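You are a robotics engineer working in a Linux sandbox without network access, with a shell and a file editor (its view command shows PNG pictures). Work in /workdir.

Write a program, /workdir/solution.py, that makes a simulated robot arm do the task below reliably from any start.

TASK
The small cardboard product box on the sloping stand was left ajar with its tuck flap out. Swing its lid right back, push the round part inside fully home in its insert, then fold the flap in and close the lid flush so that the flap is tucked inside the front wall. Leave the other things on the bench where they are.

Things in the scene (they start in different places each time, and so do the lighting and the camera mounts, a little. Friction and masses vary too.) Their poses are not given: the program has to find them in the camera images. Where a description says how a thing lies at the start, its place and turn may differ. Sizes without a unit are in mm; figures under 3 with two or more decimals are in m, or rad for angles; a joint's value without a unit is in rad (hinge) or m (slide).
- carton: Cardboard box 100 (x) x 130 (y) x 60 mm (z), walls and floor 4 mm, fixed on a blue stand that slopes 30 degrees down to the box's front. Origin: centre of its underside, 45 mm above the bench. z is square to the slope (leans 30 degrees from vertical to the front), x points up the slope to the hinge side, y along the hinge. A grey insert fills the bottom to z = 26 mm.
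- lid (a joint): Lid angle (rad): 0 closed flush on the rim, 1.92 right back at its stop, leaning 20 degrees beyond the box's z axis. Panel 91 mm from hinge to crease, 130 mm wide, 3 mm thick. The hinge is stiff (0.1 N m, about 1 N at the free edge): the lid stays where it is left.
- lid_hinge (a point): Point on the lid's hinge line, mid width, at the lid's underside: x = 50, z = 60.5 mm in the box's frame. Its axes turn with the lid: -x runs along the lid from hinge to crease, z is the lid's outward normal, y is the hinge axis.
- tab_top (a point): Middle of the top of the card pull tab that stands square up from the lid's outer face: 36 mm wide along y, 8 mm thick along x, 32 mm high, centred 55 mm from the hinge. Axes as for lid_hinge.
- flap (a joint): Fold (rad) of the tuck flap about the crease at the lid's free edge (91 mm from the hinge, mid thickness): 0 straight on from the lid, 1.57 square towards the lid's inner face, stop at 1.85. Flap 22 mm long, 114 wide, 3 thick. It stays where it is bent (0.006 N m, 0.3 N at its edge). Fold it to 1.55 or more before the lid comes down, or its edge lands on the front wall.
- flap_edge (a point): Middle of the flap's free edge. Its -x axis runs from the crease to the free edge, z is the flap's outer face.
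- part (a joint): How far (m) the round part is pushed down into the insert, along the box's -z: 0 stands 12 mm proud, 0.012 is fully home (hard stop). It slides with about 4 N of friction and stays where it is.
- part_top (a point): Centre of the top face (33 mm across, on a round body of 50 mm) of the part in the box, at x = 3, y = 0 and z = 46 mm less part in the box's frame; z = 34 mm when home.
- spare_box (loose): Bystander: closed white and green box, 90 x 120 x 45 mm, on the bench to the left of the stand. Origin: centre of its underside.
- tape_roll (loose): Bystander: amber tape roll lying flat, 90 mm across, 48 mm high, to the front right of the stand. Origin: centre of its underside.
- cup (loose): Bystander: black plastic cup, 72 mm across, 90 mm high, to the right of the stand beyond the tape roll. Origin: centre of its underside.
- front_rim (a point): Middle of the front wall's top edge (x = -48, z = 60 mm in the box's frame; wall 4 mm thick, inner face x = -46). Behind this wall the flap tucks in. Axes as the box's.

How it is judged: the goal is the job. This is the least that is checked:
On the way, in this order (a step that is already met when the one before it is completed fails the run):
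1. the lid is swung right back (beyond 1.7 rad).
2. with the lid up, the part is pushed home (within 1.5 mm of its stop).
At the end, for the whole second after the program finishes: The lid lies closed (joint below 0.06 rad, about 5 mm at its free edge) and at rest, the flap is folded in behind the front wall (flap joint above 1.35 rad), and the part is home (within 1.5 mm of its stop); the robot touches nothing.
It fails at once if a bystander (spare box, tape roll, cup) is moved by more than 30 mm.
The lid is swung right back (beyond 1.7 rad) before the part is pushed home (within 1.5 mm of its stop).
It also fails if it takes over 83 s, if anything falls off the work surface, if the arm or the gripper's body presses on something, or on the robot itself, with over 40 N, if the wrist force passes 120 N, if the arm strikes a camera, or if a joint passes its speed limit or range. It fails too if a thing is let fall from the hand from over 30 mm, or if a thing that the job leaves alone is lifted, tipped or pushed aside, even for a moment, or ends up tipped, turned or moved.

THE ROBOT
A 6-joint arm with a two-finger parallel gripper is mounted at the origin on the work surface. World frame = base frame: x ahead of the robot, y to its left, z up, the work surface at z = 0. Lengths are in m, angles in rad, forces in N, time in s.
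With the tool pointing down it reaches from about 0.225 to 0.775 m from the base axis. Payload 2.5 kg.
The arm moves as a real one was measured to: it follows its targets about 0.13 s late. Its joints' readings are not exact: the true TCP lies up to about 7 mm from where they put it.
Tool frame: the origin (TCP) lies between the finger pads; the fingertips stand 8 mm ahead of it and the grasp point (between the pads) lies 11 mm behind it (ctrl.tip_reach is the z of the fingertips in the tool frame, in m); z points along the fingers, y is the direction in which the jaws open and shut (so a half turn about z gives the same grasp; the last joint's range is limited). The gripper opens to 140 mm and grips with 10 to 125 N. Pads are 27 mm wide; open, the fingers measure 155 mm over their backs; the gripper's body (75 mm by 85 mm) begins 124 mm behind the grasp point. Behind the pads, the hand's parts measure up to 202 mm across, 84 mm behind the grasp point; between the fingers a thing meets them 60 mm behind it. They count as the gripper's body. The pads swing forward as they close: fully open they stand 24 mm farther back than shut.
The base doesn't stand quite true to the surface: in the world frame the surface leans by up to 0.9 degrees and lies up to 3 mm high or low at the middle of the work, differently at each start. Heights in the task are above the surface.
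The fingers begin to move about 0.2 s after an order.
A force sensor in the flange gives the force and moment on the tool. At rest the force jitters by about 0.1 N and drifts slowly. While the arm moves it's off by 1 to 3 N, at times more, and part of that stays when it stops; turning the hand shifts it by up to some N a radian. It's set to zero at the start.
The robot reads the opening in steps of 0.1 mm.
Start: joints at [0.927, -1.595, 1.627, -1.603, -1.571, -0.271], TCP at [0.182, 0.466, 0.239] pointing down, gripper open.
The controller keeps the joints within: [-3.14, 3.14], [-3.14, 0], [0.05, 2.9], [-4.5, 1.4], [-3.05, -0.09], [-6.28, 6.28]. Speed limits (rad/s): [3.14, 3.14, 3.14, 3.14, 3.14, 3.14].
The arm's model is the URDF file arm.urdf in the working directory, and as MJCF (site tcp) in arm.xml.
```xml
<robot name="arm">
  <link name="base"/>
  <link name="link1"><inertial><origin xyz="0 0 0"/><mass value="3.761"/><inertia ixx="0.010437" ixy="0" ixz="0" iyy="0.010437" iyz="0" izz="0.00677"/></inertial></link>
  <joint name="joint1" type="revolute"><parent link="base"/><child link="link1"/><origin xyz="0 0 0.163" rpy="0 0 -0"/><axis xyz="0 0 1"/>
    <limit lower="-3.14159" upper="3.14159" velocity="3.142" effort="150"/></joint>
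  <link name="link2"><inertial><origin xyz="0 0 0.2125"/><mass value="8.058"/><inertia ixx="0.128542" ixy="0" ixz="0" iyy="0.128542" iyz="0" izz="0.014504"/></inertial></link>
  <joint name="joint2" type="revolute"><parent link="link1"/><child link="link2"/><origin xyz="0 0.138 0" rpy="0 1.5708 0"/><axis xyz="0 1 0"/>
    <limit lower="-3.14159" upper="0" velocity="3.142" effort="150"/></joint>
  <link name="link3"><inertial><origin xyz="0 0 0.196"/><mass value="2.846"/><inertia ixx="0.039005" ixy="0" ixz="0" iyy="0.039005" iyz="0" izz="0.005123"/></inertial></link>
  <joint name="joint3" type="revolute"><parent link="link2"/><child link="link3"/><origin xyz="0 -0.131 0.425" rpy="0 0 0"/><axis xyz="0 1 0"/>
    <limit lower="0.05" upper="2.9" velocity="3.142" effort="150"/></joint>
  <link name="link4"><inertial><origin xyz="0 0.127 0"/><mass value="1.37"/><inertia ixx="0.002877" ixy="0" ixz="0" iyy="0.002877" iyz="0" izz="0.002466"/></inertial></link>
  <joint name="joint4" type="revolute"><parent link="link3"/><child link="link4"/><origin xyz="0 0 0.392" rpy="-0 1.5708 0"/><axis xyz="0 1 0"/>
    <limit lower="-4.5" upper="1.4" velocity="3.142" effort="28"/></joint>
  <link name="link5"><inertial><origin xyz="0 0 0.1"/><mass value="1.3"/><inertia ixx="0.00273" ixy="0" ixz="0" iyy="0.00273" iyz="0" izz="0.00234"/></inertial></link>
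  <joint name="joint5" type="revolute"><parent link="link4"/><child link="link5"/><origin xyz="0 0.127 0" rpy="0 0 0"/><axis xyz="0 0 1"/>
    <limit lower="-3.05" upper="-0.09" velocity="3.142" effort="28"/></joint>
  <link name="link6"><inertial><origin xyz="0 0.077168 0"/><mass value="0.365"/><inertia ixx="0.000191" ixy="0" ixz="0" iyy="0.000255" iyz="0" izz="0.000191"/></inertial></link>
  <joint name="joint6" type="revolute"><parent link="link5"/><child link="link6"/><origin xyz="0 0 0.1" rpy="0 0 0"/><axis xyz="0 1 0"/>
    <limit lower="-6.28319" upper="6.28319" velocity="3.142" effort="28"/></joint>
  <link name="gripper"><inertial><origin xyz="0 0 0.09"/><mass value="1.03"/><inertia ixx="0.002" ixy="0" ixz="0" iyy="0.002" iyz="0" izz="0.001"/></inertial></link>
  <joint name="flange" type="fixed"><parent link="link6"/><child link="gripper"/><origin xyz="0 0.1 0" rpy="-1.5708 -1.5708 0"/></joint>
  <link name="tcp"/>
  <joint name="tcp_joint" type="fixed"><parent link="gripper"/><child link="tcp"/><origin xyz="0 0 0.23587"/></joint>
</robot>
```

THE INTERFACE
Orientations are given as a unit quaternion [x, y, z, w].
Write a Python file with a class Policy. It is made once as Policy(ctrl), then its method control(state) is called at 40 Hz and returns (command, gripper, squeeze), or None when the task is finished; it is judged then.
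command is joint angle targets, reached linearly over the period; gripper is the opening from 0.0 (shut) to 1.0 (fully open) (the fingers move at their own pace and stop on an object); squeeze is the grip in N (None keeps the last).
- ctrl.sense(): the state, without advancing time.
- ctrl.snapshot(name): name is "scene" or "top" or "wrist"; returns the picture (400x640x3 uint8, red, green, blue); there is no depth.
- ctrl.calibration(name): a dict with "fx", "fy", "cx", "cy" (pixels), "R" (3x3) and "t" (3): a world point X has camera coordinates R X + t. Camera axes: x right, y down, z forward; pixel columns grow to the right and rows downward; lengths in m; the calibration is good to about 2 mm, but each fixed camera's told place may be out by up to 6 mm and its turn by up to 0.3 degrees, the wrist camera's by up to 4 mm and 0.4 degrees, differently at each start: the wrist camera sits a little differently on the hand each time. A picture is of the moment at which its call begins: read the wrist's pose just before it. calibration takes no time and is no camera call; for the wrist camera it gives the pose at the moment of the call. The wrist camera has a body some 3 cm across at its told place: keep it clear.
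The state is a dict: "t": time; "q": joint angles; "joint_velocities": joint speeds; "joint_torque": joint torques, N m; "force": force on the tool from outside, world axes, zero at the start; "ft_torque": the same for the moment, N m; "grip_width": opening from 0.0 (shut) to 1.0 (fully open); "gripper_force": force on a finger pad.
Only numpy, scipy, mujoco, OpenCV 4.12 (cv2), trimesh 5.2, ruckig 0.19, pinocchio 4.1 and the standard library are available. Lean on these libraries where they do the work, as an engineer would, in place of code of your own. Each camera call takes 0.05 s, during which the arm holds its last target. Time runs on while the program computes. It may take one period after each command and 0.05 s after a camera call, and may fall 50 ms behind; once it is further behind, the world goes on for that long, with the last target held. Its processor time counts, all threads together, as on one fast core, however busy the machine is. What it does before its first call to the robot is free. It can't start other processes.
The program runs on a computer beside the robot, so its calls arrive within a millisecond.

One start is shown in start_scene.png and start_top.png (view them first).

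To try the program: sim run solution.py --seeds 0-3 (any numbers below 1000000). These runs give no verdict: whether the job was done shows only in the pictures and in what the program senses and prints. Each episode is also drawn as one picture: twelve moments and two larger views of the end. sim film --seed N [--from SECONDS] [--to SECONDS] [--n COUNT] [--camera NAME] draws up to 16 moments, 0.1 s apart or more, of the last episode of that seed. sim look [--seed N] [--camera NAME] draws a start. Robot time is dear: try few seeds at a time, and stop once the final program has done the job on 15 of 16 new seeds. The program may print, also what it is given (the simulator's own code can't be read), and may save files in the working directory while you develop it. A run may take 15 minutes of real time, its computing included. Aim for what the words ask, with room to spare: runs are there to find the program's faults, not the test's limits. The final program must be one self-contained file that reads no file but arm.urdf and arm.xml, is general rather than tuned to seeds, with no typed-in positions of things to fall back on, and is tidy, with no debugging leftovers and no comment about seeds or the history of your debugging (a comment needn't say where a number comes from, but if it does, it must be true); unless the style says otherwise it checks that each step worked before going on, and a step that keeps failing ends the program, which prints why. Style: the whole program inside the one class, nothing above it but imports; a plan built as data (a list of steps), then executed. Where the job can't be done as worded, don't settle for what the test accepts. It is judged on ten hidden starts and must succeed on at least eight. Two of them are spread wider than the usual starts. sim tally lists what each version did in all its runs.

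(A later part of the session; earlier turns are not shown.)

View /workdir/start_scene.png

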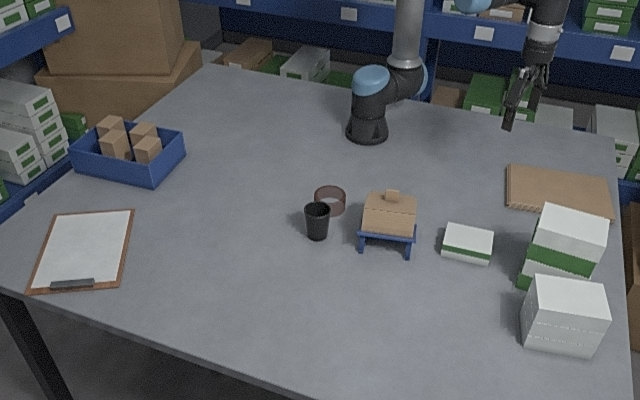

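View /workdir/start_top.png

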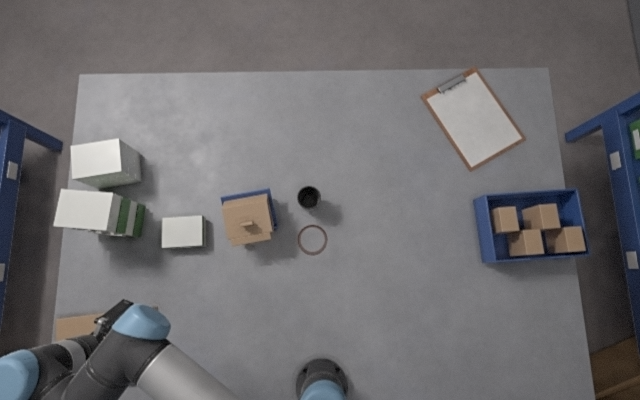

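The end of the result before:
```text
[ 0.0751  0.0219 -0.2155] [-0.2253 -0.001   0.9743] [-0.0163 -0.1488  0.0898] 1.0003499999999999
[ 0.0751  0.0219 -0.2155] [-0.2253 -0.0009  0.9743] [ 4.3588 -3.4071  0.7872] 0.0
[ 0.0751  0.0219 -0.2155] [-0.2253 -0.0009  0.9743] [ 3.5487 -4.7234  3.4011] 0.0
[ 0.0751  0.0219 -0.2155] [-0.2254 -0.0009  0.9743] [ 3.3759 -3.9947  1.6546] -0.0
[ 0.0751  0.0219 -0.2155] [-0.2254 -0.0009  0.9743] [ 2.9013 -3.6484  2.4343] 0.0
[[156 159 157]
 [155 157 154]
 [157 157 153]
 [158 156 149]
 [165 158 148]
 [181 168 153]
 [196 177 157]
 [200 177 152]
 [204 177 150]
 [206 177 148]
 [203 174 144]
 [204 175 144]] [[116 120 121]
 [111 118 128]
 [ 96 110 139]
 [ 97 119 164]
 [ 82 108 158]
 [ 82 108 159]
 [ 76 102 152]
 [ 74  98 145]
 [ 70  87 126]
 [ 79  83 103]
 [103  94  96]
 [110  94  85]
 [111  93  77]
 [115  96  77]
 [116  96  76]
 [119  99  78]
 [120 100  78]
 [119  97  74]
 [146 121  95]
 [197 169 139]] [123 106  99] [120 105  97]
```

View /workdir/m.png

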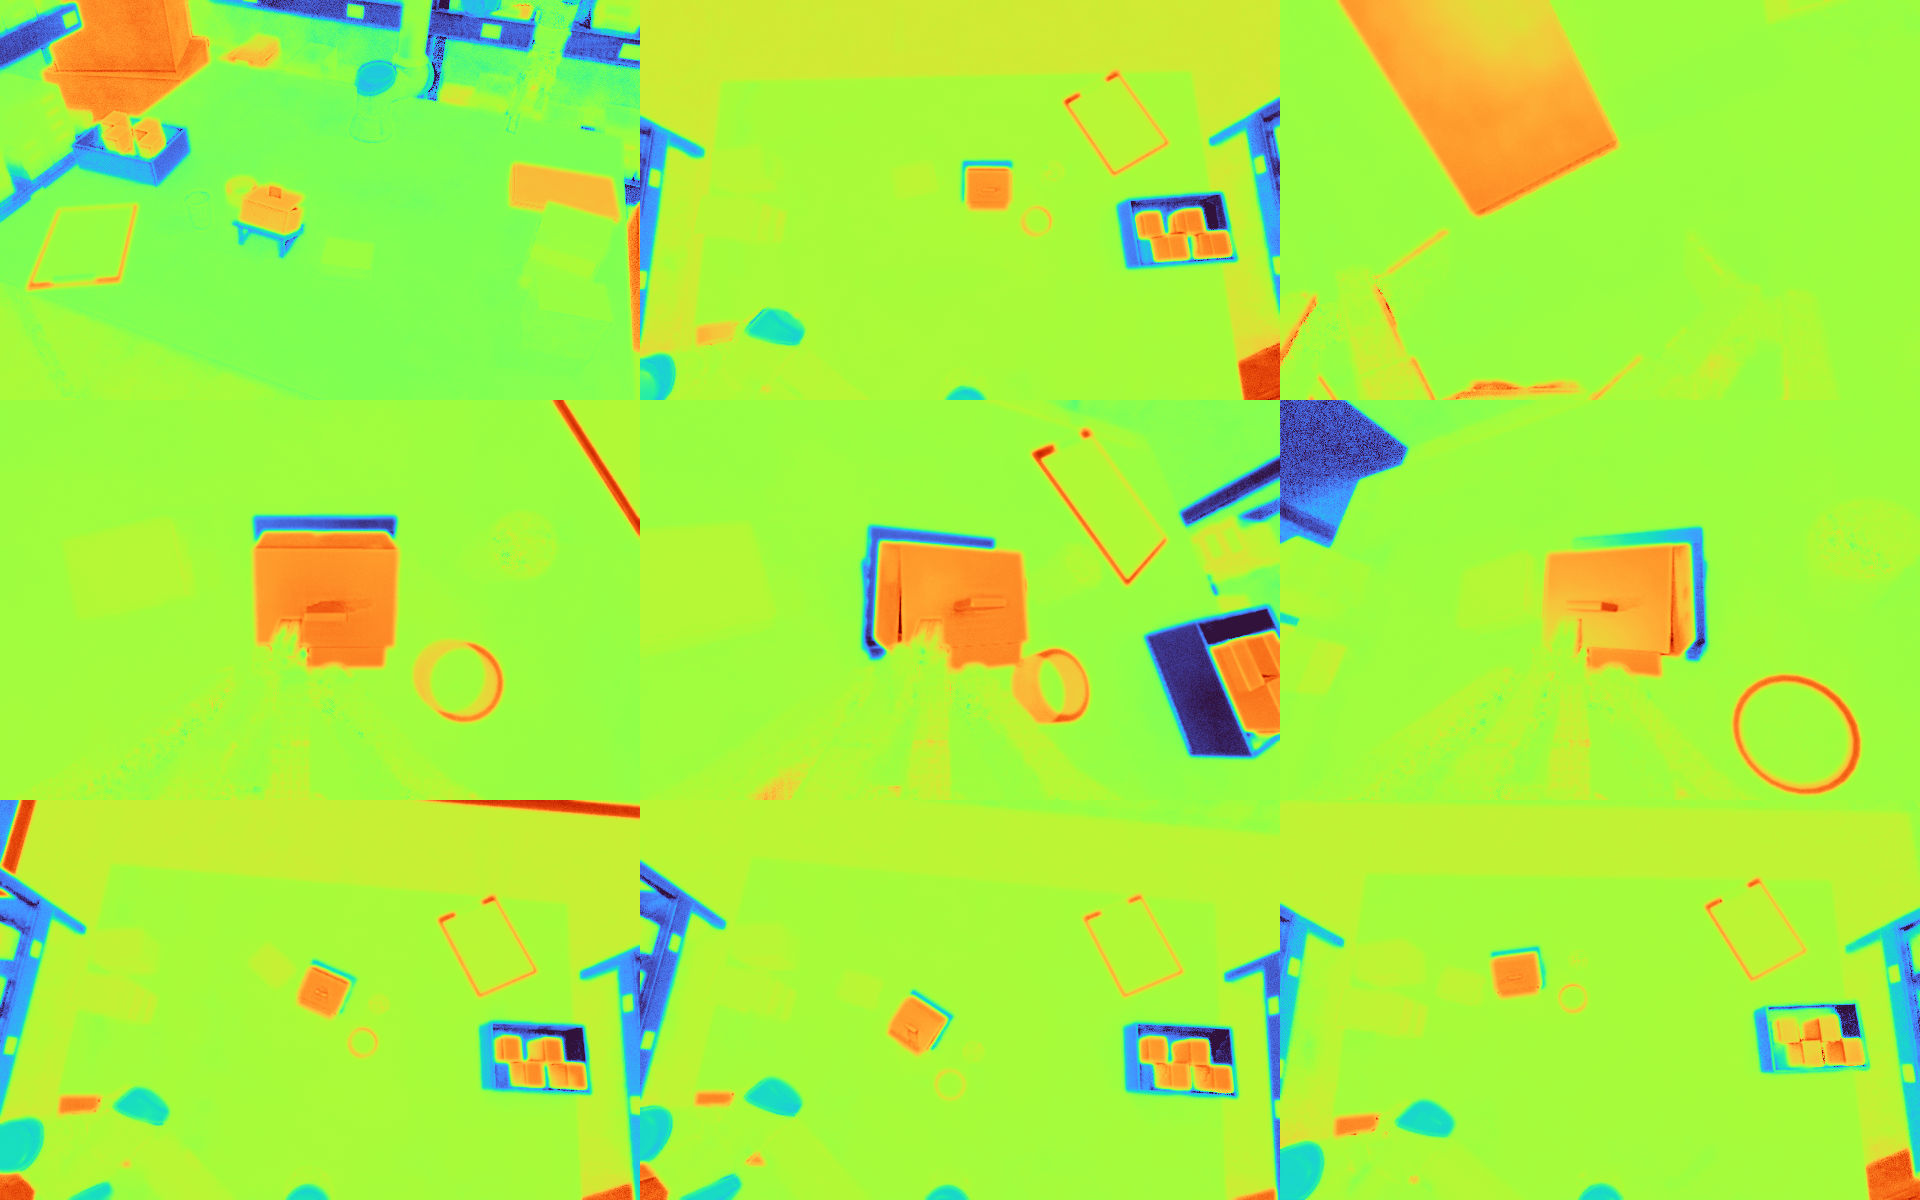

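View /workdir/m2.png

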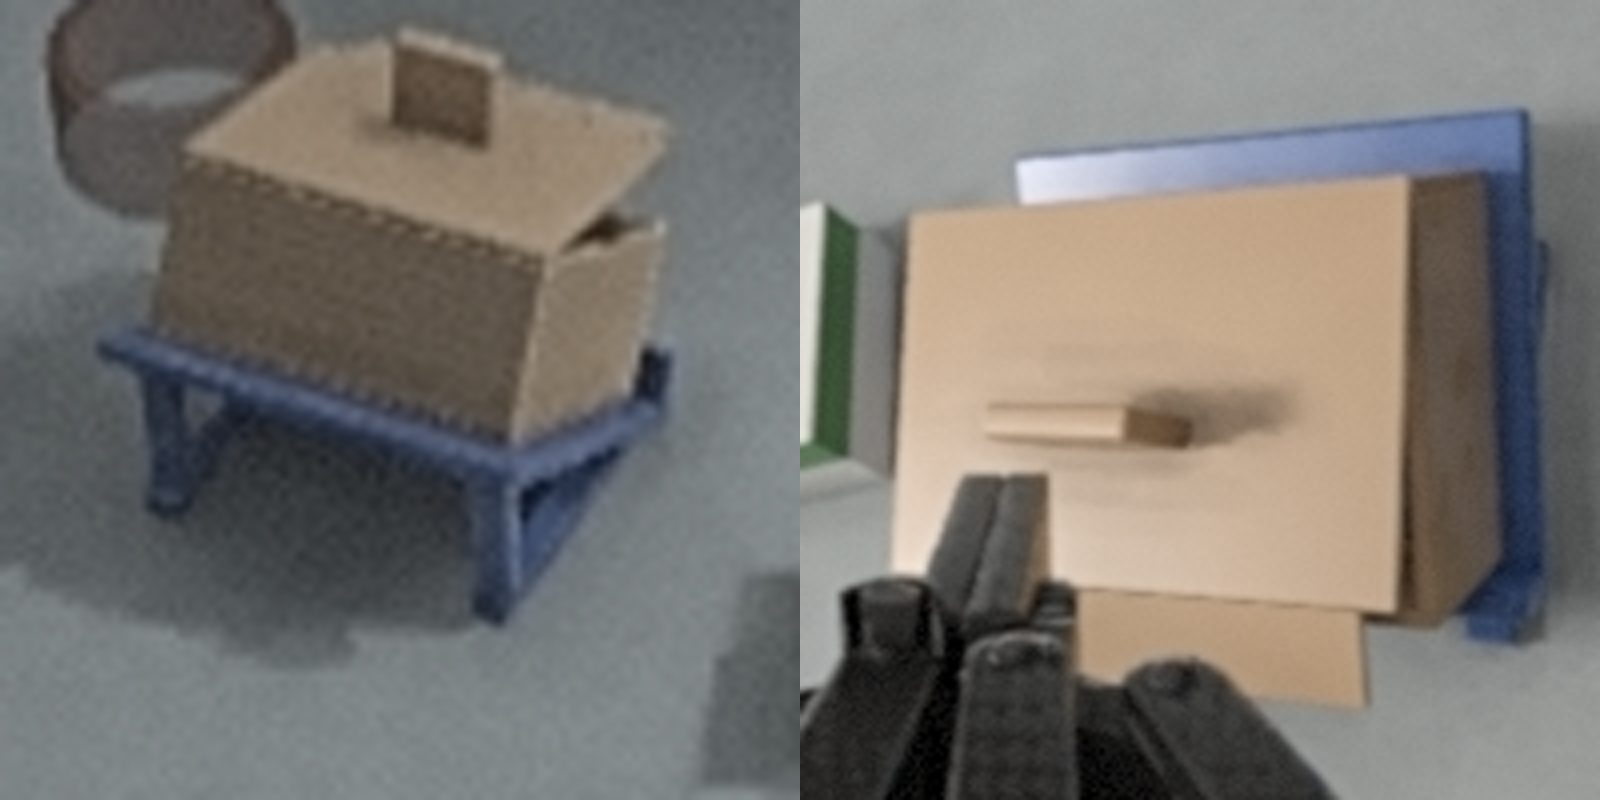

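```bash
cd /workdir; cat > solution.py <<'E'
import itertools

import cv2
import mujoco
import numpy as np
from scipy.ndimage import gaussian_filter1d, map_coordinates
from scipy.optimize import least_squares
from scipy.spatial.transform import Rotation


class Policy:
    """Opens the carton, pushes its part home, folds the flap in and closes the lid.

    The carton's pose and its lid and flap angles come from fitting the outline of a cuboid
    model to the pictures. Actions and checks are generators that yield once per control
    period and return None on success or a string that says what is wrong.
    Units are m, rad, N and s; poses are 4x4 matrices.
    """

    # A step whose action or check fails sends the plan back to the step named in "resume".
    PLAN = [
        dict(name="find", action="find_carton", check="survey_carton", resume="find"),
        dict(name="open", action="open_lid", check="check_open", resume="open"),
        dict(name="push", action="push_part", check="check_home", resume="push"),
        dict(name="fold", action="fold_flap", check="check_folded", resume="fold"),
        dict(name="close", action="close_lid", check="check_closed", resume="fold"),
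    ]
    TRIES = 3
    TIME_LIMIT = 81.0
    PERIOD = 0.025

    # The carton, in its own frame.
    SLOPE = np.radians(30)
    ORIGIN_HEIGHT = 0.045
    HINGE = (0.050, 0.0, 0.0605)
    CREASE = (-0.091, 0.0, 0.0015)
    CARD = 0.003
    LID_STOP = 1.92
    FLAP_STOP = 1.85
    TAB_WIDTH = 0.036
    PART_HOME = np.array([0.003, 0.0, 0.034])
    PART_TRAVEL = 0.012
    BOX, LID, FLAP = range(3)
    # Body, lid, tab and flap: the frame that carries each, and two opposite corners.
    CUBOIDS = [
        (BOX, (-0.050, -0.065, 0.0), (0.050, 0.065, 0.060)),
        (LID, (-0.091, -0.065, 0.0), (0.0, 0.065, 0.003)),
        (LID, (-0.059, -0.018, 0.003), (-0.051, 0.018, 0.035)),
        (FLAP, (-0.022, -0.057, -0.0015), (0.0, 0.057, 0.0015)),
    ]

    # The hand.
    FULL_OPENING = 0.140
    STRADDLE = 0.062
    PAD_HALF_WIDTH = 0.0135
    PAD_SWING = 0.024
    SQUEEZE = 10.0

    # Wrist views: the hand's pitch and roll, the carton's row in the picture, its distance.
    VIEWS = {
        "above": (0.20, 0.0, 170, 0.34),
        "left": (0.10, -0.55, 170, 0.32),
        "right": (0.10, 0.55, 170, 0.32),
        "behind": (-0.25, 0.0, 255, 0.33),
    }
    CARD_TINT = 0.06

    def __init__(self, ctrl):
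        self.ctrl = ctrl
        self.model = mujoco.MjModel.from_xml_path("arm.xml")
        self.data = mujoco.MjData(self.model)
        self.edges = self.sample_edges()
        self.state = ctrl.sense()
        self.target = np.array(self.state["q"])
        self.opening = self.FULL_OPENING
        self.hand_eye = (np.linalg.inv(self.forward(self.target))
                         @ self.camera_pose(ctrl.calibration("wrist")))
        self.mount_error = np.zeros(6)
        self.place = None
        self.lid = None
        self.flap = None
        self.part_gap = None
        self.routine = self.execute()

    def control(self, state):
        self.state = state
        if state["t"] > self.TIME_LIMIT:
            print("Giving up: out of time.")
            return None
        try:
            next(self.routine)
        except StopIteration:
            return None
        except RuntimeError as error:
            print(f"Giving up: {error}.")
            return None
        return self.target, self.opening / self.FULL_OPENING, self.SQUEEZE

    def execute(self):
        names = [step["name"] for step in self.PLAN]
        failures = dict.fromkeys(names, 0)
        index = 0
        while index < len(self.PLAN):
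            step = self.PLAN[index]
            fault = yield from getattr(self, step["action"])()
            fault = fault or (yield from getattr(self, step["check"])())
            if not fault:
                index += 1
                continue
            failures[step["name"]] += 1
            if failures[step["name"]] == self.TRIES:
                print(f"Giving up: step '{step['name']}' keeps failing: {fault}.")
                return
            print(f"Step '{step['name']}' failed: {fault}. Trying again.")
            index = names.index(step["resume"])
        print("Done: the part is home, the flap tucked in and the lid closed.")

    # ------------------------------------------------------------------ steps

    def find_carton(self):
        """Picks the cardboard patch in the top picture that best matches the carton."""
        yield
        views = [self.picture("top"), self.picture("scene")]
        top = views[0]
        mask = cv2.morphologyEx(top["card"], cv2.MORPH_OPEN, np.ones((7, 7), np.uint8))
        _, _, stats, centres = cv2.connectedComponentsWithStats(mask)
        self.lid, self.flap = 0.35, 0.2
        candidates = []
        for area, centre in zip(stats[1:, cv2.CC_STAT_AREA], centres[1:]):
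            eye = top["pose"][:3, 3]
            ray = top["pose"][:3, :3] @ np.append((centre - top["centre"]) / top["focal"], 1)
            middle = self.middle(np.array([0, 0, self.ORIGIN_HEIGHT, 0, 0, 0]))
            depth = (middle[2] - eye[2]) / ray[2]
            if not 0.007 < area * depth ** 2 / top["focal"].prod() < 0.035:
                continue
            for yaw in np.radians(np.arange(-180, 180, 8)):
                origin = eye + depth * ray - Rotation.from_euler("z", yaw).apply(middle)
                place = np.append(origin, (0, 0, yaw))
                frames = self.frames(place, self.lid, self.flap)
                candidates.append((self.overlap(views, frames), place))
        score, self.place = max(candidates, key=lambda c: c[0], default=(0.0, None))
        if score < 0.55:
            return "nothing on the bench looks like the carton"

    def survey_carton(self):
        """Confirms the carton from close by, and measures it and the wrist camera's mount."""
        views = [(yield from self.look("above"))]
        self.fit(views, locate=True)
        for name in ("left", "behind", "right"):
            views.append((yield from self.look(name)))
        return self.fit(views, locate=True)

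    def open_lid(self):
        """Pinches the tab lightly by its edges, so that it can pivot between the pads."""
        def grasp(lid):
            pivot = self.point(self.LID, (-0.055, 0.0, 0.025), lid)
            return self.hand(pivot, 0.35 - 0.3 * lid, (0.0, 0.0, 0.0))

        start, end = self.lid, self.LID_STOP + 0.03
        self.opening = self.STRADDLE
        yield from self.travel(self.backed(grasp(start), 0.05))
        fault = yield from self.move(grasp(start), speed=0.08, guard=12.0)
        if not fault:
            yield from self.set_opening(0.0)
            if abs(self.state["grip_width"] * self.FULL_OPENING - self.TAB_WIDTH) > 0.006:
                fault = "the fingers missed the tab"
        if not fault:
            yield from self.follow(lambda u: grasp(start + u * (end - start)),
                                   1.0 + 1.6 * (end - start), guard=25.0)
            yield from self.wait(0.2)
        yield from self.set_opening(self.STRADDLE)
        yield from self.withdraw(0.06)
        return fault

    def check_open(self):
        fault = yield from self.inspect()
        if not fault and self.lid < 1.8:
            fault = f"the lid is only at {self.lid:.2f} rad"
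        return fault

    def push_part(self):
        """Presses the part with the shut fingers until it is felt to stop."""
        home = self.hand(self.point(self.BOX, self.PART_HOME), self.SLOPE, self.fingertip(0.0))
        self.opening = 0.0
        yield from self.travel(self.backed(home, 0.12))
        yield from self.set_opening(0.0)
        fault = yield from self.move(self.backed(home, self.PART_TRAVEL + 0.006),
                                     speed=0.15, guard=12.0)
        if not fault:
            fault = yield from self.press(force=15.0, reach=self.PART_TRAVEL + 0.014)
            self.part_gap = self.short_of(home)
        yield from self.withdraw(0.12)
        return fault

    def check_home(self):
        yield
        if abs(self.part_gap) > 0.005:
            return f"the part stopped {1000 * self.part_gap:.1f} mm from its seat"

    def fold_flap(self):
        """Rolls the flap over with the edge of the shut fingertips, which end flat on it."""
        def touch(flap):
            contact = self.point(self.FLAP, (-0.015, 0.0, self.CARD / 2), self.lid, flap)
            pitch = self.SLOPE + end - self.lid - 0.25 * (end - flap)
            return self.hand(contact, pitch, self.fingertip(0.0, -self.PAD_HALF_WIDTH))

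        if self.lid < 1.7:
            fault = (yield from self.open_lid()) or (yield from self.check_open())
            if fault:
                return fault
        start, end = min(self.flap, 1.0) - 0.2, self.FLAP_STOP - 0.05
        behind = touch(start) @ self.pose((0.012, 0.0, 0.0))
        self.opening = 0.0
        yield from self.travel(self.backed(behind, 0.04))
        yield from self.set_opening(0.0)
        fault = yield from self.move(behind, speed=0.08, guard=12.0)
        if not fault:
            yield from self.move(touch(start), speed=0.04)
            yield from self.follow(lambda u: touch(start + u * (end - start)), 3.0, guard=8.0)
            yield from self.wait(0.25)
        yield from self.withdraw(0.04)
        return fault

    def check_folded(self):
        fault = yield from self.inspect()
        if not fault and self.flap < 1.6:
            fault = f"the flap is only at {self.flap:.2f} rad"
        return fault

    def close_lid(self):
        """Pushes the lid down with a finger on either side of the tab."""
        def touch(lid):
            contact = self.point(self.LID, (-0.076, 0.0, self.CARD), lid)
            return self.hand(contact, self.SLOPE - 0.35 * lid,
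                             self.fingertip(self.STRADDLE, -self.PAD_HALF_WIDTH))

        start, end = self.lid + 0.15, 0.08
        self.opening = self.STRADDLE
        yield from self.travel(self.backed(touch(start), 0.05))
        fault = yield from self.move(touch(start), speed=0.08, guard=12.0)
        fault = fault or (yield from self.follow(
            lambda u: touch(start + u * (end - start)), 4.0, guard=12.0))
        fault = fault or (yield from self.press(force=7.0, reach=0.014))
        yield from self.withdraw(0.06)
        if fault:
            yield from self.inspect()
        return fault

    def check_closed(self):
        fault = yield from self.inspect()
        if not fault and self.lid > 0.04:
            fault = f"the lid is still open by {self.lid:.2f} rad"
        return fault

    # --------------------------------------------------------------- geometry

    @staticmethod
    def pose(position=(0, 0, 0), rotvec=(0, 0, 0)):
        matrix = np.eye(4)
        matrix[:3, :3] = cv2.Rodrigues(np.array(rotvec, float))[0]
        matrix[:3, 3] = position
        return matrix

    @staticmethod
    def transform(pose, points):
        return np.asarray(points) @ pose[:3, :3].T + pose[:3, 3]

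    def level_frame(self, place):
        """The carton's frame without its slope; place is x, y, z, two leans and the yaw."""
        return self.pose(place[:3], (*place[3:5], 0)) @ self.pose(rotvec=(0, 0, place[5]))

    def frames(self, place, lid, flap):
        """World poses of the box, the lid and the flap."""
        box_pose = self.level_frame(place) @ self.pose(rotvec=(0, -self.SLOPE, 0))
        lid_pose = box_pose @ self.pose(self.HINGE, (0, lid, 0))
        return np.array([box_pose, lid_pose, lid_pose @ self.pose(self.CREASE, (0, -flap, 0))])

    def point(self, frame, local, lid=0.0, flap=0.0):
        return self.transform(self.frames(self.place, lid, flap)[frame], local)

    def corners(self, frames):
        return [self.transform(frames[frame], list(itertools.product(*zip(low, high))))
                for frame, low, high in self.CUBOIDS]

    def middle(self, place):
        """Halfway between the middle of the box's opening and the middle of its lid."""
        frames = self.frames(place, self.lid, self.flap)
        return (self.transform(frames[self.BOX], (0, 0, self.HINGE[2]))
                + self.transform(frames[self.LID], np.divide(self.CREASE, 2))) / 2

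    def fingertip(self, opening, x=0.0):
        """A point in the plane of the fingertips, in the tool frame."""
        return x, 0.0, self.ctrl.tip_reach - self.PAD_SWING * (opening / self.FULL_OPENING) ** 2.5

    def hand(self, world_point, pitch, tool_point, roll=0.0):
        """Tool pose that puts tool_point on world_point, with the jaws along the hinge.

        At zero pitch the tool points down; a positive one leans it to the carton's front.
        """
        pose = self.pose(world_point)
        pose[:3, :3] = (self.level_frame(self.place)[:3, :3]
                        @ Rotation.from_euler("YX", (-pitch, np.pi + roll)).as_matrix())
        return pose @ self.pose(np.negative(tool_point))

    def backed(self, pose, distance):
        return pose @ self.pose((0, 0, -distance))

    def short_of(self, pose):
        """How far the tool has still to go to pose, along the fingers."""
        return (pose[:3, 3] - self.forward(self.state["q"])[:3, 3]) @ pose[:3, 2]

    # ----------------------------------------------------------------- motion

    def forward(self, q):
        self.data.qpos[:] = q
        mujoco.mj_kinematics(self.model, self.data)
        site = self.data.site("tcp")
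        pose = self.pose(site.xpos)
        pose[:3, :3] = site.xmat.reshape(3, 3)
        return pose

    def inverse(self, pose):
        """Joint angles for pose, on the same branch as the present target."""
        q = self.target.copy()
        low, high = self.model.jnt_range.T
        jacobian = np.zeros((6, 6))
        for _ in range(60):
            now = self.forward(q)
            error = np.append(pose[:3, 3] - now[:3, 3],
                              Rotation.from_matrix(pose[:3, :3] @ now[:3, :3].T).as_rotvec())
            if np.abs(error).max() < 1e-6:
                return q
            mujoco.mj_comPos(self.model, self.data)
            mujoco.mj_jacSite(self.model, self.data, jacobian[:3], jacobian[3:],
                              self.model.site("tcp").id)
            step = np.linalg.solve(jacobian.T @ jacobian + 1e-5 * np.eye(6), jacobian.T @ error)
            q = np.clip(q + step * min(1.0, 0.3 / np.abs(step).max()), low + 0.03, high - 0.03)
        raise RuntimeError("the carton is out of the arm's reach")

    def progress(self, duration):
        """Minimum-jerk run from 0 to 1; its peak rate is 1.875 times its mean."""
        u = np.linspace(0, 1, int(np.ceil(duration / self.PERIOD)) + 1)[1:]
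        return u ** 3 * (10 - 15 * u + 6 * u ** 2)

    def wait(self, duration):
        for _ in range(round(duration / self.PERIOD)):
            yield

    def follow(self, path, duration, guard=np.inf):
        """Takes the tool along path(0..1), stopping if the force changes by more than guard."""
        bias = np.array(self.state["force"])
        for u in self.progress(duration):
            if np.linalg.norm(self.state["force"] - bias) > guard:
                self.target = np.array(self.state["q"])
                return "the hand met something in its way"
            goal = self.inverse(path(u))
            periods = int(np.abs(goal - self.target).max() / (2.2 * self.PERIOD)) + 1
            for q in np.linspace(self.target, goal, periods + 1)[1:]:
                self.target = q
                yield

    def move(self, goal, speed=0.35, guard=np.inf):
        """Moves the tool in a straight line; speed is the peak speed."""
        start = self.forward(self.target)
        change = np.linalg.inv(start) @ goal
        shift, turn = change[:3, 3], Rotation.from_matrix(change[:3, :3]).as_rotvec()
        duration = 1.875 * max(np.linalg.norm(shift) / speed, np.linalg.norm(turn) / 1.2, 0.25)
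        return (yield from self.follow(lambda u: start @ self.pose(u * shift, u * turn),
                                       duration, guard))

    def withdraw(self, distance):
        yield from self.move(self.backed(self.forward(self.target), distance), speed=0.2)

    def travel(self, goal):
        """Goes to goal by a way that passes above the carton."""
        corners = np.vstack(self.corners(self.frames(self.place, self.lid, self.flap)))
        clear = corners[:, 2].max() + 0.035
        start, end = self.forward(self.target), goal.copy()
        if start[2, 3] < clear - 0.005:
            start[2, 3] = clear
            yield from self.move(start)
        if end[2, 3] < clear - 0.005:
            end[2, 3] = clear
            yield from self.move(end)
        yield from self.move(goal, speed=0.5)

    def press(self, force, reach):
        """Feeds the tool along the fingers, slower as the load rises, until it bears force."""
        yield from self.wait(0.3)
        start, bias = self.forward(self.target), np.array(self.state["force"])
        depth, held = 0.0, 0.0
        while depth < reach:
            load = (bias - self.state["force"]) @ start[:3, 2]
            held = held + self.PERIOD if load > 0.8 * force else 0.0
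            if held > 0.3:
                return None
            depth += 0.008 * np.clip(1 - load / force, -0.5, 1) * self.PERIOD
            self.target = self.inverse(self.backed(start, -depth))
            yield
        return "the fingers felt no stop"

    def set_opening(self, opening):
        """Orders the fingers and waits until they have arrived or stalled."""
        self.opening = opening
        widths = []
        while len(widths) < 16 or np.ptp(widths[-8:]) > 0.0003:
            widths.append(self.state["grip_width"] * self.FULL_OPENING)
            if abs(widths[-1] - opening) < 0.001:
                return
            yield

    # ----------------------------------------------------------------- vision

    def camera_pose(self, calibration):
        pose = self.pose(calibration["t"])
        pose[:3, :3] = calibration["R"]
        return np.linalg.inv(pose)

    def picture(self, camera):
        calibration = self.ctrl.calibration(camera)
        image = self.ctrl.snapshot(camera).astype(np.float32)
        brightness = image.sum(axis=2)
        warmth = image[..., 0] - image[..., 2]
        warmth -= brightness * np.median(warmth[::8, ::8] / (brightness[::8, ::8] + 1))
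        return dict(pose=self.camera_pose(calibration), warmth=warmth,
                    card=(warmth > self.CARD_TINT * (brightness + 60)).astype(np.uint8),
                    focal=np.array([calibration["fx"], calibration["fy"]]),
                    centre=np.array([calibration["cx"], calibration["cy"]]))

    def look(self, name):
        """Takes a wrist picture of the carton, framed between the open fingers."""
        pitch, roll, row, distance = self.VIEWS[name]
        calibration = self.ctrl.calibration("wrist")
        ray = np.array([0.0, (row - calibration["cy"]) / calibration["fy"], 1.0])
        aim = self.transform(self.hand_eye, (distance + 0.015 * self.lid) * ray) * (1, 0, 1)
        self.opening = self.FULL_OPENING
        yield from self.travel(self.hand(self.middle(self.place), pitch, aim, roll))
        yield from self.wait(0.35)
        yield from self.set_opening(self.FULL_OPENING)
        return self.picture("wrist")

    def inspect(self):
        """Measures the lid and flap angles afresh."""
        views = []
        for name in ("behind", "left"):
            views.append((yield from self.look(name)))
        return self.fit(views, locate=False)

    @staticmethod
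    def project(view, camera, points):
        local = (points - camera[:3, 3]) @ camera[:3, :3]
        return local[:, :2] / local[:, 2:] * view["focal"] + view["centre"]

    def overlap(self, views, frames):
        """Mean intersection over union of the model's silhouette and the cardboard near it."""
        scores = []
        cuboids = self.corners(frames)
        for view in views:
            pixels = np.array([self.project(view, view["pose"], c) for c in cuboids])
            low, high = pixels.min(axis=(0, 1)), pixels.max(axis=(0, 1))
            margin = 0.3 * (high - low).max()
            low, high = np.maximum([low - margin, high + margin], 0).astype(int)
            card = view["card"][low[1]:high[1], low[0]:high[0]]
            if not card.any():
                return 0.0
            drawn = np.zeros_like(card)
            for corners in (16 * (pixels - low)).astype(np.int32):
                cv2.fillConvexPoly(drawn, cv2.convexHull(corners), 1, shift=4)
            scores.append(np.count_nonzero(drawn & card) / np.count_nonzero(drawn | card))
        return np.mean(scores)

    def sample_edges(self):
        """Points along the cuboids' edges: rows of frame, local position, local direction."""
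        rows = []
        for frame, low, high in self.CUBOIDS:
            for axis in range(3):
                values = list(zip(low, high))
                count = round((high[axis] - low[axis]) / 0.004)
                values[axis] = np.linspace(low[axis], high[axis], count + 1)[1:-1]
                rows += [(frame, *p, *np.eye(3)[axis]) for p in itertools.product(*values)]
        return np.array(rows)

    @staticmethod
    def place_edges(edges, frames):
        """World positions and directions of edge points."""
        poses = frames[edges[:, 0].astype(int)]
        return (np.einsum("nij,nj->ni", poses[:, :3, :3], edges[:, 1:4]) + poses[:, :3, 3],
                np.einsum("nij,nj->ni", poses[:, :3, :3], edges[:, 4:]))

    def hits_carton(self, frames, eye, points):
        """Whether each line of sight from eye through a point meets the model."""
        hit = np.zeros(len(points), bool)
        for frame, low, high in self.CUBOIDS:
            to_local = np.linalg.inv(frames[frame])
            origin = self.transform(to_local, eye)
            rays = self.transform(to_local, points) - origin + 1e-12
            a, b = (low - origin) / rays, (high - origin) / rays
            hit |= np.minimum(a, b).max(axis=1) < np.maximum(a, b).min(axis=1)
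        return hit

    def match_outline(self, view, camera, frames, radius):
        """Seeks the cardboard's border within radius pixels of each point of the outline.

        Returns the matched edge points, their outward normals and the border's pixels,
        and the number of points sought.
        """
        points, directions = self.place_edges(self.edges, frames)
        eye = camera[:3, 3]
        aside = np.cross(points - eye, directions)
        aside *= 1e-4 / np.linalg.norm(aside, axis=1, keepdims=True)
        outward = (self.hits_carton(frames, eye, points - aside).astype(int)
                   - self.hits_carton(frames, eye, points + aside))
        outline = outward != 0
        pixels = self.project(view, camera, points[outline])
        normals = self.project(view, camera, (points + outward[:, None] * aside)[outline]) - pixels
        normals /= np.linalg.norm(normals, axis=1, keepdims=True)
        offsets = np.arange(-radius - 4, radius + 4.1, 0.25)
        probes = pixels[:, None] + offsets[:, None] * normals[:, None]
        profiles = map_coordinates(view["warmth"], (probes[..., 1], probes[..., 0]),
                                   order=1, mode="nearest")
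        drops = -4 * gaussian_filter1d(profiles, 5, axis=1, order=1)
        shifts = offsets[drops.argmax(axis=1)]
        good = (drops.max(axis=1) > 2.5) & (np.abs(shifts) <= radius)
        border = pixels + shifts[:, None] * normals
        return self.edges[outline][good], normals[good], border[good], len(pixels)

    def fit(self, views, locate):
        """Fits the lid and flap angles to wrist views; with locate, the place and mount too.

        The unknowns are the place (6), the lid and flap angles, the error of the camera's
        mount (6), and for each view a small error of the arm's pose (6).
        """
        def scene(x):
            cameras = [view["pose"] @ self.pose(*(x[8:14] + error).reshape(2, 3))
                       for view, error in zip(views, x[14:].reshape(-1, 6))]
            return self.frames(x[:6], x[6], x[7]), cameras

        def misfit(x):
            frames, cameras = scene(x)
            return np.concatenate([
                ((self.project(view, camera, self.place_edges(edges, frames)[0]) - border)
                 * normals).sum(axis=1)
                for view, camera, (edges, normals, border, _) in zip(views, cameras, matches)])

        def residuals(x):
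            errors, scale = misfit(x), radius / 6
            robust = scale * np.sign(errors) * np.sqrt(np.log1p((errors / scale) ** 2))
            return np.append(robust, (x - prior) / spread)

        def score(angles):
            return self.overlap(corrected, self.frames(self.place, *angles))

        mount = self.pose(*self.mount_error.reshape(2, 3))
        corrected = [dict(view, pose=view["pose"] @ mount) for view in views]
        angles = max(itertools.product(np.linspace(0, self.LID_STOP, 25),
                                       np.linspace(self.FLAP_STOP, 0, 7)), key=score)
        x = np.concatenate([self.place, angles, self.mount_error, np.zeros(6 * len(views))])
        prior = x.copy()
        spread = np.array([1e-3] * 6 + [1.0, 0.5] + [1e-4] * 6
                          + ([7e-4] * 3 + [2e-3] * 3) * len(views))
        if locate:
            prior[2:5], prior[8:14] = (self.ORIGIN_HEIGHT, 0, 0), 0
            spread[:6], spread[8:14] = (0.02, 0.02, 0.004, 0.01, 0.01, 0.3), [2e-3] * 3 + [4e-3] * 3
        for radius in (24, 12, 6, 3) if locate else (8, 4, 3):
            frames, cameras = scene(x)
            matches = [self.match_outline(view, camera, frames, radius)
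                       for view, camera in zip(views, cameras)]
            x = least_squares(residuals, x, x_scale="jac", max_nfev=8, ftol=1e-3).x
        agreement = np.count_nonzero(np.abs(misfit(x)) < 1.5) / sum(m[3] for m in matches)
        if agreement < 0.6:
            return f"only {agreement:.0%} of the carton's outline is where it should be"
        self.lid, self.flap = x[6:8]
        if locate:
            self.place, self.mount_error = x[:6], x[8:14]
E
cat > off.py <<'E'
import numpy as np, cv2, pickle, time
from solution import Policy
np.set_printoptions(precision=4,suppress=True,linewidth=150)
class Fake:
    tip_reach=.008
    def __init__(s,L): s.cur={}; [s.cur.setdefault(l['n'],l) for l in L]
    def sense(s): return s.cur['wrist']['st']
    def calibration(s,n): return s.cur[n]['cal']
    def snapshot(s,n): return s.cur[n]['im']
def view(p,l):
    p.ctrl.cur[l['n']]=l; v=p.picture(l['n']); v['im']=l['im']; return v
class P(Policy):
    def match_outline(s,view,camera,frames,radius):
        r=super().match_outline(view,camera,frames,radius); view['dbg']=(camera,frames,r); return r
def draw(p,v,k=3,S=260):
    cam,fr,(e,n,b,N)=v['dbg']; px=p.project(v,cam,p.place_edges(e,fr)[0]); al=p.project(v,cam,p.place_edges(p.edges,fr)[0])
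    im=cv2.resize(v['im'][...,::-1],None,fx=k,fy=k,interpolation=cv2.INTER_CUBIC); f=lambda a:tuple(np.round((a+.5)*k-.5).astype(int).tolist())
    for a in al: cv2.circle(im,f(a),1,(255,255,0),-1)
    for a,c in zip(px,b): cv2.line(im,f(a),f(a+5*(c-a)),(0,0,255),1); cv2.circle(im,f(a),2,(0,255,0),-1)
    r=((b-px)*n).sum(1); cv2.putText(im:=cv2.getRectSubPix(im,(S*k,S*k),f((al.min(0)+al.max(0))/2)),f'{len(e)}/{N} med {np.median(r):.2f} sd {r.std():.2f}',(5,20),0,.7,(0,255,255),2)
    return im
if __name__=='__main__':
    L=pickle.load(open('data/survey_584.pkl','rb')); p=P(Fake(L)); t=time.process_time()
    list(p.find_carton()); print(p.place,time.process_time()-t)
    V=[view(p,l) for l in L if l['n']=='wrist'][1:]
    for vs in (V[:1],V):
        t=time.process_time(); print(p.fit(vs,True),p.place,p.lid,p.flap,p.mount_error,time.process_time()-t)
    o=[draw(p,v) for v in V]; cv2.imwrite('m.png',np.vstack([np.hstack(o[:2]),np.hstack(o[2:])]))
E
OMP_NUM_THREADS=1 python3 off.py
```

View /workdir/m.png

```text
[ 0.6159 -0.0871  0.      0.      0.     -0.0698] 0.035286470000000014
None [ 0.6154 -0.0883  0.0497  0.0027 -0.0036 -0.0321] 0.303249202129025 0.22064234919913014 [-0.      0.0001  0.0012 -0.0008  0.0004 -0.    ] 0.06237666200000003
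None [ 0.6174 -0.0856  0.0494  0.0065 -0.0072 -0.028 ] 0.2926337776644352 0.22933793868524965 [-0.0021 -0.0004  0.0023  0.0027 -0.0006 -0.0008] 0.21046883300000002
```

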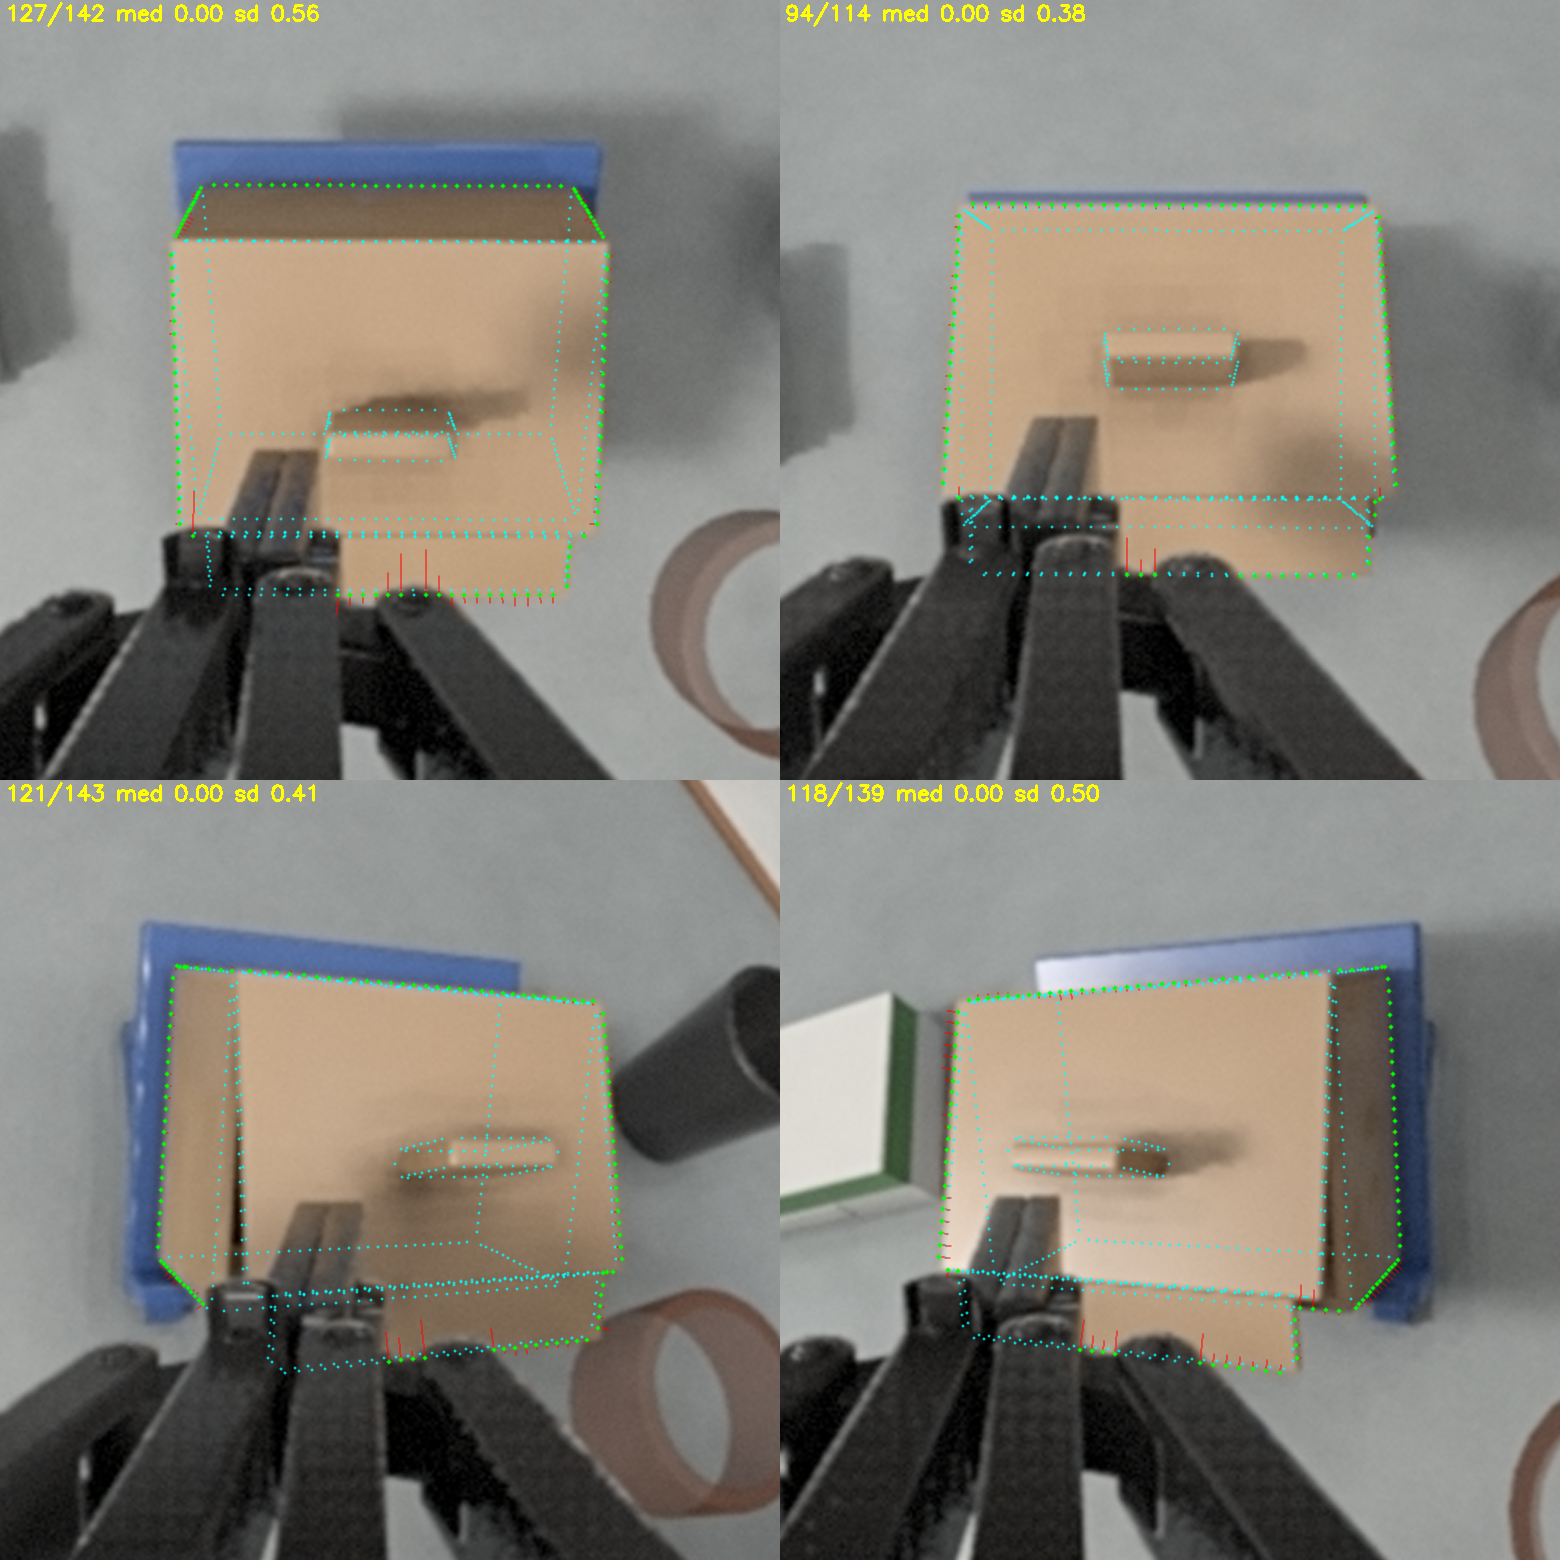

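```bash
cd /workdir; python3 - <<'E'
s=open('solution.py').read()
a="""            middle = self.middle(np.array([0, 0, self.ORIGIN_HEIGHT, 0, 0, 0]))
            depth = (middle[2] - eye[2]) / ray[2]
"""
assert a in s
s=s.replace(a,"""            depth = (self.ORIGIN_HEIGHT + middle[2] - eye[2]) / ray[2]
""").replace("""            eye = top["pose"][:3, 3]
""","").replace("""        candidates = []
""","""        eye, middle = top["pose"][:3, 3], self.middle(np.zeros(6))
        candidates = []
""")
open('solution.py','w').write(s)
E
cat > devtail.py <<'E'

import pickle
np.set_printoptions(precision=4,suppress=True,linewidth=170)
Base=Policy
class Spy:
    def __init__(s,c): s.c=c; s.log=[]; s.tip_reach=c.tip_reach; s.sense=c.sense; s.calibration=c.calibration
    def snapshot(s,n):
        st=s.c.sense(); cal=s.c.calibration(n); im=s.c.snapshot(n); s.log.append(dict(n=n,st=st,cal=cal,im=im)); return im
class Policy(Base):
    def __init__(s,c):
        super().__init__(Spy(c)); s.tr=[]; s.ev=[]; s.fits=[]
        for st in s.PLAN:
            for k in ('action','check'): s.wrap(st[k])
    def wrap(s,n):
        f=getattr(s,n)
        def g():
            t0=s.state['t']; s.ev.append((t0,n)); i=len(s.tr); r=yield from f()
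            if n in('open_lid','push_part','fold_flap','close_lid'):
                F=np.array([x[0]['force'] for x in s.tr[i:]]); print(f"{t0:.1f}-{s.state['t']:.1f} {n} -> {r}  Fpk {np.linalg.norm(F-F[-1],axis=1).max():.1f}", f"gap {s.part_gap*1000:.1f}" if n=='push_part' and s.part_gap is not None else '')
            return r
        setattr(s,n,g)
    def fit(s,views,locate):
        pre=(s.place.copy(),s.lid,s.flap,s.mount_error.copy()); r=super().fit(views,locate); s.fits.append(dict(pre=pre,n=len(views),end=len(s.ctrl.log),locate=locate,post=(s.place.copy(),s.lid,s.flap,s.mount_error.copy())))
        if len(views)>1 or r: print(f"   fit {r} lid {s.lid:.3f} flap {s.flap:.3f}",*( (s.place,s.mount_error*1000) if locate else ()))
        return r
    def control(s,st):
        r=super().control(st); s.tr.append((st,s.target.copy()))
        if r is None:
            name=f"data/run_{int(s.ctrl.log[0]['cal']['fx']*1000)}.pkl"; print(name)
            pickle.dump(dict(log=s.ctrl.log,tr=s.tr,ev=s.ev,fits=s.fits,place=s.place),open(name,'wb'))
        return r
E
cat solution.py devtail.py > dev.py; time sim run dev.py --seeds 0
```

```text
seed 0: ran (52.12 s, 0.37 s of it while the program computed)
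  peaks (forces smoothed over 0.04 s; joint_speed as a share of its limit): {'wrist_N': 27.95, 'joint_speed': 0.66}
  printed:
       fit None lid 0.294 flap 0.199 [ 0.6151 -0.0859  0.0501  0.0076 -0.0035 -0.0319] [-1.6166 -0.1473  1.582  -0.3421 -0.3172  0.5487]
    7.1-14.7 open_lid -> None  Fpk 14.0 
       fit None lid 1.841 flap 0.787
    17.0-25.8 push_part -> None  Fpk 30.2 gap -0.3
    25.9-32.1 fold_flap -> None  Fpk 4.3 
       fit None lid 1.822 flap 1.822
    36.8-45.5 close_lid -> None  Fpk 20.1 
       fit None lid -0.004 flap 1.850
    Done: the part is home, the flap tucked in and the lid closed.
    data/run_393499.pkl
seed 0 drawn, picture: /workdir/pics/film_2_0.png
1 run

real	0m38.696s
user	0m0.017s
sys	0m0.021s
```

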